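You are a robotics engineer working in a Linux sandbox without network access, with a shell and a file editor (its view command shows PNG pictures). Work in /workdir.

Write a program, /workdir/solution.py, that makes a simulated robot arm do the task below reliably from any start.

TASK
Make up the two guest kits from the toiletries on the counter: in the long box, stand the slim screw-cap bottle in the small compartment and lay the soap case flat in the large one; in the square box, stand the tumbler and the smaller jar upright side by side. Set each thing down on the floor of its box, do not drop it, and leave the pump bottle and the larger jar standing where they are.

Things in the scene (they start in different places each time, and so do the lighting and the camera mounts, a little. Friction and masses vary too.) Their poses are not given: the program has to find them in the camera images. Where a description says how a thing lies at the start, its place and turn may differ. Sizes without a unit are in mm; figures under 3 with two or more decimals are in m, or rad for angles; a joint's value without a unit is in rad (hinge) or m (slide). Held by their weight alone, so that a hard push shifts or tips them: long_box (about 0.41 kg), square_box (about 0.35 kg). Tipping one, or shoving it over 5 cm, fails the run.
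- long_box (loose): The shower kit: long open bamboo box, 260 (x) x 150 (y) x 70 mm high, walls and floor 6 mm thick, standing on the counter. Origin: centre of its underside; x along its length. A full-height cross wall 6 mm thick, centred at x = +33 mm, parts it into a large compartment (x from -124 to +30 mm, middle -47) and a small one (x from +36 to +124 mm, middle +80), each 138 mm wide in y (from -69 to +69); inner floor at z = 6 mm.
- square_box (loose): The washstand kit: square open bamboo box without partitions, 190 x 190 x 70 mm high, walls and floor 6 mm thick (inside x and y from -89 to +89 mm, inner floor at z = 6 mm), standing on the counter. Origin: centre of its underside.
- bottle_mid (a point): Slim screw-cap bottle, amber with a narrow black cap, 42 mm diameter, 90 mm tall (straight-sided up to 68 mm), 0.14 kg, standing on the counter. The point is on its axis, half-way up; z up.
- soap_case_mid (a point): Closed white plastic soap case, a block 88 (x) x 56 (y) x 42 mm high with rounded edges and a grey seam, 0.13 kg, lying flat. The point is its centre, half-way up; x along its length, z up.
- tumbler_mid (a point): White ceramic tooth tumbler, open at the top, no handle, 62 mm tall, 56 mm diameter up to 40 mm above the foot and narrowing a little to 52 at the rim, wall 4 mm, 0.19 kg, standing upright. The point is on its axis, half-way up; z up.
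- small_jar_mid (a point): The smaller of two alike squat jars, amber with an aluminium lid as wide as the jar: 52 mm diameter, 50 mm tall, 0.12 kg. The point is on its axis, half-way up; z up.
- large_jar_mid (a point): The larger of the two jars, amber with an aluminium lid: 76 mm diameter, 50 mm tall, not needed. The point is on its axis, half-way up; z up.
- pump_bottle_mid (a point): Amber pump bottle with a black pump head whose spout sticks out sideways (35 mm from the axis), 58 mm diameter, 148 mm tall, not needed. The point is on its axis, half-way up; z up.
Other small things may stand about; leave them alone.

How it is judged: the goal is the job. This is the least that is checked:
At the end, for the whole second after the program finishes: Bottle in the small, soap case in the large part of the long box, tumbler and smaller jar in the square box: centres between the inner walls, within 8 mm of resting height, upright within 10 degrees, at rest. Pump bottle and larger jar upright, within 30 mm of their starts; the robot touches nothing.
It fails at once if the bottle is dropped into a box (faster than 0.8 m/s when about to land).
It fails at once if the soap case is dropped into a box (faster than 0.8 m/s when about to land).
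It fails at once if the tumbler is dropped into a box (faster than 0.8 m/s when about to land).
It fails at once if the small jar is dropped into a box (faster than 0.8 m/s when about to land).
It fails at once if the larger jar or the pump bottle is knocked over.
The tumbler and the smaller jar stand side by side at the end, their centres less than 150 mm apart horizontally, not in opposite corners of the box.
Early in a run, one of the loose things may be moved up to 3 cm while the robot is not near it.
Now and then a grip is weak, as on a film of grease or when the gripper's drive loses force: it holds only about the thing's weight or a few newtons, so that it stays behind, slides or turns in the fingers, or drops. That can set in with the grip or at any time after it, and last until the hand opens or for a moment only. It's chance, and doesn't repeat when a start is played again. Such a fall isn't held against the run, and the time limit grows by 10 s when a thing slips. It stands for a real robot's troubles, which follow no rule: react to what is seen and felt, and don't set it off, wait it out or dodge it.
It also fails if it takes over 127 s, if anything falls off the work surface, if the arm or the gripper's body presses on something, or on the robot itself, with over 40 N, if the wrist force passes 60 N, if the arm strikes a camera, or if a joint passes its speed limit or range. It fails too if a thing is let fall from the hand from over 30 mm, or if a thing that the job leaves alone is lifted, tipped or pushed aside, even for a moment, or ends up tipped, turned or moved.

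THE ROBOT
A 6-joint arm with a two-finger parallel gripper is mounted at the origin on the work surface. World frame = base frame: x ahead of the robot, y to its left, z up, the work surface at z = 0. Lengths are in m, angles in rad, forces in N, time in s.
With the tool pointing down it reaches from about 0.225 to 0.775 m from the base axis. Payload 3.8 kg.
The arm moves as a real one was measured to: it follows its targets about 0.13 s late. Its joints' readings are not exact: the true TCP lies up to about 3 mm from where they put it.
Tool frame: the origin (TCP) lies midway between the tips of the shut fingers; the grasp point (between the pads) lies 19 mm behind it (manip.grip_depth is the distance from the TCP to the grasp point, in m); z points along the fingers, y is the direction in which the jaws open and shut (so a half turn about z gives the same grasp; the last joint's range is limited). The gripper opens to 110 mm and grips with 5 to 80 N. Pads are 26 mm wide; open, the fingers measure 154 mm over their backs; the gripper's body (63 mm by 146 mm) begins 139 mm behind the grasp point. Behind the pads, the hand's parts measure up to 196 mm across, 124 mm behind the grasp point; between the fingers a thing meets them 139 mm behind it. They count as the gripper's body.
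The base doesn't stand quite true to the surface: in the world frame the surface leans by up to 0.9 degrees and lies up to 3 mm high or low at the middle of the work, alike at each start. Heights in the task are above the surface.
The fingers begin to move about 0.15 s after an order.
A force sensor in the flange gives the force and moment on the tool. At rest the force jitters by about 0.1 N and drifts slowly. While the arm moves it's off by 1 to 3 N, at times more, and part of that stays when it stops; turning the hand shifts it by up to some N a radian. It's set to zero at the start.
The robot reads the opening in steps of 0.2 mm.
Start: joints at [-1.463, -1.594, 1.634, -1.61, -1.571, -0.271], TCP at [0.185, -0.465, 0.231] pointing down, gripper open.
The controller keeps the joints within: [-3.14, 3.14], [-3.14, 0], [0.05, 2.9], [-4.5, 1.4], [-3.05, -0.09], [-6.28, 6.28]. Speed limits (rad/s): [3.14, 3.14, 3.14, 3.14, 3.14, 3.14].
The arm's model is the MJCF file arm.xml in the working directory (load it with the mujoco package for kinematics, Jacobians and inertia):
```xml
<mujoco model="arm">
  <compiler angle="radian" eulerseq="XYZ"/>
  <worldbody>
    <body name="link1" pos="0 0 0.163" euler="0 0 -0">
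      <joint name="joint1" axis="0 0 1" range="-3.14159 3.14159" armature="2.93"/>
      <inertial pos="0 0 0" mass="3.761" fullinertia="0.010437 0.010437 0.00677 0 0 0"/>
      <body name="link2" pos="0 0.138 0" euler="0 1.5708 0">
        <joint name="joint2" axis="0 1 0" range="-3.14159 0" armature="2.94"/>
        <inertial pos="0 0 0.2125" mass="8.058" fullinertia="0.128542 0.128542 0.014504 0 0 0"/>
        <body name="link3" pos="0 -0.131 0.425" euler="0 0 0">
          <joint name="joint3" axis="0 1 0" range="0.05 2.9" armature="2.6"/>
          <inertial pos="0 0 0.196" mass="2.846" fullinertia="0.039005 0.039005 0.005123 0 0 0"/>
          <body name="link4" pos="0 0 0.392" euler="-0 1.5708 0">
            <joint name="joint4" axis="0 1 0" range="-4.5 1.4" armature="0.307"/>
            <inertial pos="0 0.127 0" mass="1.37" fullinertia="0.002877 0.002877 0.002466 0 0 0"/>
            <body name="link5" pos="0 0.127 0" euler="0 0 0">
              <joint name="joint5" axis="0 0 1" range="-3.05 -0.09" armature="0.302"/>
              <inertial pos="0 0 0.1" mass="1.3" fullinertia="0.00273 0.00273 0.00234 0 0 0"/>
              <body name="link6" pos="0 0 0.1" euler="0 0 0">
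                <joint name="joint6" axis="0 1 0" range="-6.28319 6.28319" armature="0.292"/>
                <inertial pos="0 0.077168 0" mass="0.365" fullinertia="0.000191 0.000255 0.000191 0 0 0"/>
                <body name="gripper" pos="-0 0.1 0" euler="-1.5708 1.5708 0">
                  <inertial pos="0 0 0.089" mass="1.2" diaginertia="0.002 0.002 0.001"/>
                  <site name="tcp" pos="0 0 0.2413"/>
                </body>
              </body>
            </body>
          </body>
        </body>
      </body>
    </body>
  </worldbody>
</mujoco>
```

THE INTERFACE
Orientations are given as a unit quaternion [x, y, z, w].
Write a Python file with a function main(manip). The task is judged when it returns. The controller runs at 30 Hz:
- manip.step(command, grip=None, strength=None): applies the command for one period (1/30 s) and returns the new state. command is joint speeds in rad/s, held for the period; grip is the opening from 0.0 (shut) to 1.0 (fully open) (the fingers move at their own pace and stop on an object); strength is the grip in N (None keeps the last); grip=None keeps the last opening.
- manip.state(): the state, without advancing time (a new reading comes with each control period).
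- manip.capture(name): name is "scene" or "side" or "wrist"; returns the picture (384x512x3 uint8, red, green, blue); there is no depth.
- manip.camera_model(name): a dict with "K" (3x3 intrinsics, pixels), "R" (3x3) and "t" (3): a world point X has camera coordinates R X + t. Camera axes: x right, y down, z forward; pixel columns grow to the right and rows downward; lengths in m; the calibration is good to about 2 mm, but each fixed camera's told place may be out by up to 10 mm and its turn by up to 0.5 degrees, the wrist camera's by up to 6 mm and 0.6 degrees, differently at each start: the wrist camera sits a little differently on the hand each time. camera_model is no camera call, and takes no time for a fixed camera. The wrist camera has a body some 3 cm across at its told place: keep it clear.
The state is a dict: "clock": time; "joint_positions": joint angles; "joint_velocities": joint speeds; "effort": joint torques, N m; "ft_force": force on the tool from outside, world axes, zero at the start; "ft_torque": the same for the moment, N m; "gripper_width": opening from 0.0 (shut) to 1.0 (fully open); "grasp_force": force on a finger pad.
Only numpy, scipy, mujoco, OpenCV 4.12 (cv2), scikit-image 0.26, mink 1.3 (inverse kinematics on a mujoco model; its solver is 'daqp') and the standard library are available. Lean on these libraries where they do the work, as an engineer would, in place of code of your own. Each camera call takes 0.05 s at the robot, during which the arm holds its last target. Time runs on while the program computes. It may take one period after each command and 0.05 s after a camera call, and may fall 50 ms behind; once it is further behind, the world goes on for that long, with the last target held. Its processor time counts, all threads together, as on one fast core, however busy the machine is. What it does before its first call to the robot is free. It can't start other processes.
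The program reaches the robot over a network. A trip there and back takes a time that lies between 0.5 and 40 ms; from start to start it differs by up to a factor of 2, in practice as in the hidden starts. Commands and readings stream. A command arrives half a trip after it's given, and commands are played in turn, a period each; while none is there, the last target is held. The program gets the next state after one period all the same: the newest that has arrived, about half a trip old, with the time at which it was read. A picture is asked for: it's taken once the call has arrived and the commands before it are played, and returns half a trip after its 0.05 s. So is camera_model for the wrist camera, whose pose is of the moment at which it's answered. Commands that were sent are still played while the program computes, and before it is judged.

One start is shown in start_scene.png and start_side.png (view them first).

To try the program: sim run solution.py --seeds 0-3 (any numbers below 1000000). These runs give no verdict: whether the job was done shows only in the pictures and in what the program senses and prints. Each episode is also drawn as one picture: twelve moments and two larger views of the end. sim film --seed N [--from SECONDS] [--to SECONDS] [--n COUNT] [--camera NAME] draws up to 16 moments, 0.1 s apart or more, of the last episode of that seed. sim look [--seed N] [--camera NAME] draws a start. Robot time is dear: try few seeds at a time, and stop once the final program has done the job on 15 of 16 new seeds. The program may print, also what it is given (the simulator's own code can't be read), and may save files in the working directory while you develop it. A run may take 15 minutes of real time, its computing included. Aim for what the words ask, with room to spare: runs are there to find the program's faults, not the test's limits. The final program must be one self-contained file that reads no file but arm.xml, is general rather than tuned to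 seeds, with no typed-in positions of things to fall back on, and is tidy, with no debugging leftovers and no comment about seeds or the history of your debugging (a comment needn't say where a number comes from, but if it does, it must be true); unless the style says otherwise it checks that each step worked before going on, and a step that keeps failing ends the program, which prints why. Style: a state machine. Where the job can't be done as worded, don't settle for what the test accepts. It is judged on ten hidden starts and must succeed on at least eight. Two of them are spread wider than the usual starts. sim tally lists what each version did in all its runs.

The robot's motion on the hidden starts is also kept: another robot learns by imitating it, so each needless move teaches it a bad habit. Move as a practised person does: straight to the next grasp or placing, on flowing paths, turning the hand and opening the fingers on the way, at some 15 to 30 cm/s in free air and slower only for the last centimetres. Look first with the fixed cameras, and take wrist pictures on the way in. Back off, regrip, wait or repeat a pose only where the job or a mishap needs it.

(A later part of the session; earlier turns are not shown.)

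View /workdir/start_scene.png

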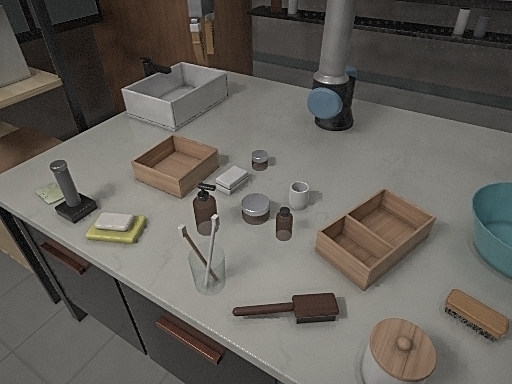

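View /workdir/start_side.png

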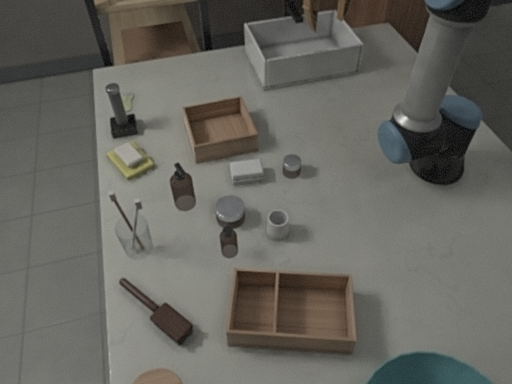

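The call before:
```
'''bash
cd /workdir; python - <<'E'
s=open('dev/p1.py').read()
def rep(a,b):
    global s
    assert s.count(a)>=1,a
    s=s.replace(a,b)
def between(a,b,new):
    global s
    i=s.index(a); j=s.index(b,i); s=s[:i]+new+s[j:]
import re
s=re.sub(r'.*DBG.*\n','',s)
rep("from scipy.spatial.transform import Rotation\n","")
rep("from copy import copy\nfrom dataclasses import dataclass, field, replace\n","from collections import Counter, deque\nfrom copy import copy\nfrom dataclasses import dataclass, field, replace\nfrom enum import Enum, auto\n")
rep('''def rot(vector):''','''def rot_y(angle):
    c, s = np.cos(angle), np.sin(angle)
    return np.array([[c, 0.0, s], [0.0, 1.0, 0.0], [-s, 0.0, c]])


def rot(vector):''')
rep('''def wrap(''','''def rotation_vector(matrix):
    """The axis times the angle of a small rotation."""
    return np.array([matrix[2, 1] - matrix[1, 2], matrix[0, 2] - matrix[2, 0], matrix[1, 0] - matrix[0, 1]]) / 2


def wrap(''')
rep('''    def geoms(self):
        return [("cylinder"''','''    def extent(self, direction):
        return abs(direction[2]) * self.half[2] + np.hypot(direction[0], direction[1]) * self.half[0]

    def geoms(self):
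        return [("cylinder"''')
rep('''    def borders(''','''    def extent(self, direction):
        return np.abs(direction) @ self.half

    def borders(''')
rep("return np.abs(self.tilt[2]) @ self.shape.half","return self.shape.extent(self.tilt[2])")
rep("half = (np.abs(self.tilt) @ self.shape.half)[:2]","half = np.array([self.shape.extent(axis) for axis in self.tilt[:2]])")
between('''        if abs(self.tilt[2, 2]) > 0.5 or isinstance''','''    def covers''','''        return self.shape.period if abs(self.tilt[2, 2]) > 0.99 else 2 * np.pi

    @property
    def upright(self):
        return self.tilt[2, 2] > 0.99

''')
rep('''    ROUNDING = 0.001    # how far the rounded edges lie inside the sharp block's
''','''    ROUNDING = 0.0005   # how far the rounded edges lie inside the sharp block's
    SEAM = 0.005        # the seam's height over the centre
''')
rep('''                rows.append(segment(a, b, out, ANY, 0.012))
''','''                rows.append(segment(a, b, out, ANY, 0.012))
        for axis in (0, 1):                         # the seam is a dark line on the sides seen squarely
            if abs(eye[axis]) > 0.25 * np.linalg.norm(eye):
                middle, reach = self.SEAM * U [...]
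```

```text
0 1.22s [0.813 0.758 1.021 0.673 1.081 0.685 0.429 0.59 ] [1.654 0.337]
    small jar  gap 16.0 slack 12 w 52 z 13 turn 0.00 | gap 11.8 cost 1.9 turn -0.22 route -0.10 0.00 2.56 | 0.14 0.31 2.23 ms [28.  4.  7.  7.]
    tumbler    gap 16.0 slack 12 w 56 z 11 turn 0.17 | gap 10.8 cost 1.2 turn -0.17 route 0.19 0.23 1.92 | 0.20 0.55 1.97 ms [17.  7. 10. 11.]
    bottle     gap 16.0 slack 12 w 42 z 28 turn 0.00 | gap 15.8 cost 1.1 turn 1.07 route 0.12 0.15 1.53 | 0.12 0.15 1.71 ms [7. 4. 2. 5.]
    soap case  gap 16.0 slack 11 w 88 z 13 turn -1.30 | gap -0.4 cost 106.7 turn -0.27 route 0.12 0.31 1.81 | 0.12 0.31 1.27 ms [ 2.  6. 53.  5.]
1 1.24s [0.805 0.771 1.078 0.703 1.107 0.655 0.446 0.515] [1.069 0.354]
    small jar  gap 16.0 slack 12 w 52 z 12 turn 0.00 | gap 11.8 cost 2.1 turn -0.44 route -0.10 0.00 2.67 | 0.20 0.71 2.66 ms [22.  5.  8. 11.]
    tumbler    gap 16.0 slack 12 w 56 z 10 turn 0.00 | gap 10.8 cost 1.5 turn 0.00 route 0.14 0.23 2.58 | 0.15 0.15 2.23 ms [10.  7.  9.  6.]
    bottle     gap 16.0 slack 12 w 42 z 28 turn 0.00 | gap 15.8 cost 1.1 turn -1.19 route 0.11 0.23 1.92 | 0.12 0.15 1.57 ms [6. 6. 2. 5.]
    soap case  gap 16.0 slack 12 w 56 z 10 turn 0.02 | gap 10.7 cost 3.4 turn 1.55 route 0.12 0.31 1.64 | 0.12 0.15 1.85 ms [ 1.  5. 52.  5.]
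2 1.17s [0.762 0.712 1.097 0.674 1.112 0.73  0.365 0.621] [1.585 0.236]
    bottle     gap 16.0 slack 12 w 42 z 27 turn 0.00 | gap 15.8 cost 1.4 turn 0.91 route -0.09 0.00 2.53 | 0.20 0.55 2.72 ms [21.  5.  2. 14.]
    small jar  gap 16.0 slack 12 w 52 z 12 turn 0.00 | gap 11.7 cost 3.3 turn -0.03 route 0.11 0.31 1.41 | 0.12 0.15 1.78 ms [ 9.  5. 40.  5.]
    tumbler    gap 16.0 slack 12 w 56 z 12 turn 0.00 | gap 10.7 cost 1.5 turn 0.00 route 0.19 0.31 2.18 | 0.20 0.39 2.40 ms [ 5.  8. 14. 11.]
    soap case  gap 16.0 slack 12 w 56 z 11 turn -0.41 | gap 10.8 cost 2.2 turn -1.31 route 0.12 0.31 1.92 | 0.14 0.15 1.88 ms [ 1.  6. 32.  6.]
3 1.20s [0.828 0.812 1.13  0.803 1.122 0.76  0.344 0.524] [0.954 0.079]
    bottle     gap 16.0 slack 12 w 42 z 27 turn 0.00 | gap 15.9 cost 1.0 turn 1.25 route -0.09 0.00 2.36 | 0.12 0.15 1.61 ms [24.  5.  2.  5.]
    small jar  gap 14.4 slack 12 w 52 z 12 turn -0.17 | gap 11.8 cost 1.8 turn -0.12 route 0.11 0.31 2.12 | 0.12 0.15 1.85 ms [13.  6.  8.  5.]
    soap case  gap 16.0 slack 12 w 56 z 12 turn 1.03 | gap 10.9 cost 2.4 turn 1.01 route 0.11 0.23 1.58 | 0.12 0.15 2.38 ms [ 8.  5. 25.  7.]
    tumbler    gap 16.0 slack 12 w 56 z 12 turn -0.17 | gap 10.8 cost 1.6 turn 1.28 route 0.19 0.15 2.64 | 0.12 0.23 1.71 ms [ 8.  8. 37.  5.]
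4 1.04s [0.752 0.762 1.056 0.736 1.111 0.701 0.487 0.407] [1.34  0.118]
    small jar  gap 14.9 slack 12 w 52 z 12 turn 0.00 | gap 11.8 cost 1.8 turn -0.60 route -0.10 0.00 2.34 | 0.12 0.15 1.41 ms [15.  4.  8.  4.]
    soap case  gap 16.0 slack 12 w 56 z 12 turn 0.01 | gap 10.9 cost 1.4 turn -0.26 route 0.11 0.23 2.00 | 0.12 0.15 1.43 ms [13.  5. 11.  4.]
    tumbler    gap 16.0 slack 12 w 56 z 12 turn 0.00 | gap 10.8 cost 1.3 turn 0.24 route 0.11 0.23 1.51 | 0.12 0.15 1.70 ms [15.  4. 10.  4.]
    bottle     gap 16.0 slack 12 w 42 z 29 turn 0.00 | gap 15.9 cost 1.2 turn 1.50 route 0.11 0.23 1.71 | 0.20 0.47 2.12 ms [ 8.  4.  2. 10.]
5 1.08s [0.768 0.84  1.112 0.732 1.044 0.698 0.441 0.659] [1.385 0.132]
    small jar  gap 15.6 slack 12 w 52 z 12 turn 0.00 | gap 11.9 cost 1.9 turn -0.69 route -0.10 0.00 2.55 | 0.12 0.15 1.72 ms [19.  4.  8.  4.]
    tumbler    gap 16.0 slack 12 w 56 z 12 turn 0.00 | gap 10.9 cost 1.2 turn 0.00 route 0.11 0.23 1.61 | 0.12 0.15 1.70 ms [16.  4. 12.  4.]
    bottle     gap 16.0 slack 12 w 42 z 28 turn 0.00 | gap 15.9 cost 1.0 turn -1.40 route 0.16 0.31 2.64 | 0.12 0.15 1.73 ms [13.  8.  2.  4.]
    soap case  gap 16.0 slack 12 w 56 z 11 turn -0.25 | gap 10.9 cost 3.9 turn 1.82 route 0.11 0.31 1.61 | 0.12 0.15 2.05 ms [ 1.  5. 48.  4.]
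6 1.07s [0.825 0.835 1.086 0.718 1.014 0.734 0.444 0.481] [1.488 0.14 ]
    tumbler    gap 16.0 slack 12 w 56 z 11 turn 0.00 | gap 10.8 cost 1.6 turn -0.50 route -0.10 0.00 2.28 | 0.12 0.15 1.27 ms [19.  3. 12.  4.]
    small jar  gap 16.0 slack 12 w 52 z 12 turn 0.00 | gap 11.8 cost 1.2 turn 0.00 route 0.11 0.23 1.34 | 0.12 0.15 1.56 ms [11.  4. 15.  4.]
    bottle     gap 16.0 slack 12 w 42 z 30 turn 0.00 | gap 15.8 cost 1.2 turn -1.54 route 0.12 0.15 2.35 | 0.12 0.15 1.84 ms [8. 6. 2. 5.]
    soap case  gap 5.4 slack 7 w 56 z 11 turn 0.48 | gap 10.8 cost 2.0 turn 0.92 route 0.11 0.31 2.17 | 0.20 0.39 2.13 ms [ 2.  6. 18.  9.]
7 1.02s [0.799 0.796 1.103 0.754 1.102 0.732 0.395 0.534] [0.624 0.06 ]
    small jar  gap 16.0 slack 12 w 52 z 12 turn 0.00 | gap 11.9 cost 1.8 turn -0.15 route -0.03 0.00 2.51 | 0.12 0.15 1.91 ms [18.  5.  7.  5.]
    tumbler    gap 16.0 slack 12 w 56 z 12 turn 0.00 | gap 10.9 cost 1.0 turn 0.00 route 0.11 0.23 1.64 | 0.12 0.15 1.27 ms [10.  4.  9.  3.]
    soap case  gap 16.0 slack 12 w 56 z 11 turn 0.37 | gap 10.9 cost 2.9 turn -0.96 route 0.11 0.15 2.04 | 0.14 0.15 1.73 ms [ 6.  5. 45.  5.]
    bottle     gap 16.0 slack 12 w 42 z 27 turn -1.05 | gap 15.9 cost 1.7 turn -0.61 route 0.12 0.15 1.46 | 0.12 0.15 1.45 ms [ 6.  5. 14.  4.]
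8 0.97s [0.806 0.757 1.097 0.642 0.925 0.752 0.544 0.582] [1.256 0.338]
    small jar  gap 16.0 slack 12 w 52 z 12 turn 0.87 | gap 11.8 cost 1.8 turn 0.23 route -0.03 0.00 2.42 | 0.12 0.15 1.69 ms [18.  5.  7.  4.]
    soap case  gap 16.0 slack 12 w 56 z 11 turn 0.74 | gap 10.8 cost 2.3 turn 0.95 route 0.11 0.23 1.41 | 0.12 0.15 2.26 ms [15.  4. 22.  5.]
    tumbler    gap 16.0 slack 12 w 56 z 12 turn -0.52 | gap 8.5 cost 2.8 turn 0.40 route 0.11 0.23 1.55 | 0.12 0.15 1.89 ms [ 11.   4. 107.   5.]
    bottle     gap 16.0 slack 12 w 42 z 29 turn 0.00 | gap 15.9 cost 1.1 turn -1.28 route 0.12 0.15 1.95 | 0.12 0.15 1.63 ms [5. 5. 2. 4.]
9 1.00s [0.719 0.795 1.093 0.719 1.089 0.696 0.439 0.559] [0.97  0.489]
    small jar  gap 16.0 slack 12 w 52 z 10 turn 0.00 | gap 11.8 cost 2.0 turn -0.08 route -0.10 0.00 2.15 | 0.20 0.15 2.24 ms [19.  4.  7.  8.]
    tumbler    gap 16.0 slack 12 w 56 z 11 turn 0.35 | gap 10.7 cost 1.4 turn -0.35 route 0.11 0.23 1.60 | 0.12 0.15 1.68 ms [13.  5. 14.  4.]
    bottle     gap 16.0 slack 12 w 42 z 27 turn 0.00 | gap 15.8 cost 1.3 turn 1.47 route 0.18 0.23 1.98 | 0.12 0.15 1.78 ms [8. 7. 2. 5.]
    soap case  gap 16.0 slack 12 w 56 z 10 turn -0.06 | gap 10.7 cost 2.7 turn -1.34 route 0.11 0.31 1.77 | 0.12 0.15 1.68 ms [ 0.  5. 41.  5.]
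10 0.96s [0.777 0.818 1.071 0.76  1.066 0.661 0.413 0.518] [1.313 0.37 ]
    small jar  gap 16.0 slack 12 w 52 z 13 turn 0.00 | gap 11.7 cost 1.8 turn -0.14 route -0.10 0.00 2.74 | 0.12 0.15 1.73 ms [15.  5.  8.  4.]
    tumbler    gap 15.4 slack 12 w 56 z 11 turn 0.00 | gap 10.7 cost 1.1 turn 0.00 route 0.11 0.23 1.40 | 0.12 0.15 1.49 ms [11.  4. 12.  4.]
    bottle     gap 16.0 slack 12 w 42 z 30 turn 0.00 | gap 15.8 cost 0.9 turn 1.08 route 0.12 0.15 2.34 | 0.12 0.15 1.48 ms [7. 6. 2. 4.]
    soap case  gap 16.0 slack 11 w 88 z 12 turn 0.99 | gap -0.3 cost 107.4 turn 0.58 route 0.15 0.31 2.01 | 0.19 0.47 2.45 ms [ 2.  7. 47. 12.]
11 0.96s [0.828 0.736 1.056 0.739 0.98  0.736 0.511 0.488] [1.101 0.211]
    bottle     gap 16.0 slack 12 w 42 z 28 turn 0.00 | gap 15.9 cost 0.8 turn 0.87 route -0.09 0.00 2.30 | 0.12 0.15 1.30 ms [17.  4.  2.  4.]
    small jar  gap 16.0 slack 12 w 52 z 13 turn 0.00 | gap 11.8 cost 3.3 turn 0.07 route 0.11 0.23 1.70 | 0.12 0.15 1.90 ms [13.  4. 75.  5.]
    tumbler    gap 16.0 slack 12 w 56 z 11 turn 0.00 | gap 10.8 cost 2.8 turn 0.00 route 0.11 0.23 1.67 | 0.12 0.15 1.80 ms [  4.   4. 115.   4.]
    soap case  gap 16.0 slack 12 w 56 z 12 turn -1.42 | gap 10.9 cost 1.5 turn -0.04 route 0.11 0.31 2.07 | 0.15 0.15 1.74 ms [0. 6. 9. 5.]
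12 0.93s [0.858 0.837 1.075 0.745 1.074 0.756 0.471 0.592] [1.446 0.047]
    tumbler    gap 16.0 slack 12 w 56 z 11 turn 0.00 | gap 10.9 cost 2.2 turn -0.64 route -0.10 0.00 2.74 | 0.14 0.15 2.19 ms [23.  4. 10.  6.]
    small jar  gap 15.1 slack 12 w 52 z 12 turn 0.00 | gap 11.9 cost 1.0 turn 0.00 route 0.11 0.31 1.73 | 0.14 0.15 1.77 ms [12.  5.  6.  5.]
    bottle     gap 16.0 slack 12 w 42 z 28 turn -1.22 | gap 15.9 cost 1.1 turn -0.31 route 0.12 0.23 1.67 | 0.20 0.15 2.33 ms [7. 5. 2. 7.]
    soap case  gap 13.0 slack 7 w 56 z 19 turn -0.82 | gap 10.3 cost 2.9 turn 0.82 route 0.12 0.31 1.95 | 0.20 0.23 1.88 ms [ 1.  5. 33.  8.]
13 0.90s [0.903 0.923 1.132 0.671 1.039 0.724 0.432 0.612] [1.115 0.065]
    small jar  gap 16.0 slack 12 w 52 z 12 turn 0.00 | gap 11.9 cost 1.9 turn -0.73 route -0.10 0.00 2.46 | 0.20 0.47 1.94 ms [19.  4.  8. 11.]
    tumbler    gap 16.0 slack 12 w 56 z 12 turn -0.52 | gap 10.9 cost 1.3 turn 0.52 route 0.14 0.31 1.35 | 0.13 0.23 1.59 ms [11.  5. 15.  5.]
    soap case  gap 16.0 slack 12 w 56 z 12 turn -1.30 | gap 10.9 cost 3.7 turn 1.48 route 0.11 0.23 1.73 | 0.20 0.55 2.57 ms [ 6.  5. 49. 13.]
    bottle     gap 16.0 slack 12 w 42 z 28 turn 0.00 | gap 15.9 cost 1.4 turn -1.57 route 0.11 0.15 1.57 | 0.12 0.15 1.86 ms [6. 4. 2. 5.]
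14 1.19s [0.748 0.727 1.08  0.731 1.016 0.689 0.411 0.659] [1.174 0.166]
    small jar  gap 15.3 slack 12 w 52 z 11 turn -0.52 | gap 11.8 cost 2.2 turn 0.30 route -0.10 0.00 2.31 | 0.20 0.55 2.87 ms [27.  5. 12. 14.]
    tumbler    gap 16.0 slack 12 w 56 z 12 turn -0.17 | gap 10.8 cost 1.0 turn 0.17 route 0.11 0.23 1.48 | 0.12 0.31 1.23 ms [17.  5. 11.  5.]
    bottle     gap 16.0 slack 12 w 42 z 29 turn 0.00 | gap 15.8 cost 1.6 turn -1.47 route 0.11 0.15 1.16 | 0.20 0.31 2.37 ms [ 7.  4.  2. 13.]
    soap case  gap 16.0 slack 12 w 56 z 10 turn -1.30 | gap 10.8 cost 4.2 turn 2.87 route 0.11 0.31 1.81 | 0.12 0.15 2.86 ms [ 1.  6. 56.  6.]
15 1.31s [0.878 0.839 1.044 0.782 1.129 0.746 0.433 0.635] [1.602 0.137]
    small jar  gap 16.0 slack 12 w 52 z 10 turn -0.35 | gap 11.9 cost 1.5 turn -0.14 route -0.10 0.00 2.48 | 0.12 0.15 1.32 ms [19.  5.  7.  4.]
    tumbler    gap 16.0 slack 12 w 56 z 10 turn -0.17 | gap 10.9 cost 2.7 turn 0.17 route 0.11 0.15 1.29 | 0.12 0.15 1.59 ms [ 13.   4. 129.   4.]
    bottle     gap 16.0 slack 12 w 42 z 28 turn 0.00 | gap 15.8 cost 1.3 turn 1.36 route 0.12 0.15 2.17 | 0.20 0.55 2.10 ms [ 7.  6.  2. 11.]
    soap case  gap 13.3 slack 12 w 56 z 12 turn 0.28 | gap 10.9 cost 1.6 turn 1.30 route 0.11 0.31 1.34 | 0.12 0.15 1.65 ms [ 1.  5. 18.  4.]
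```

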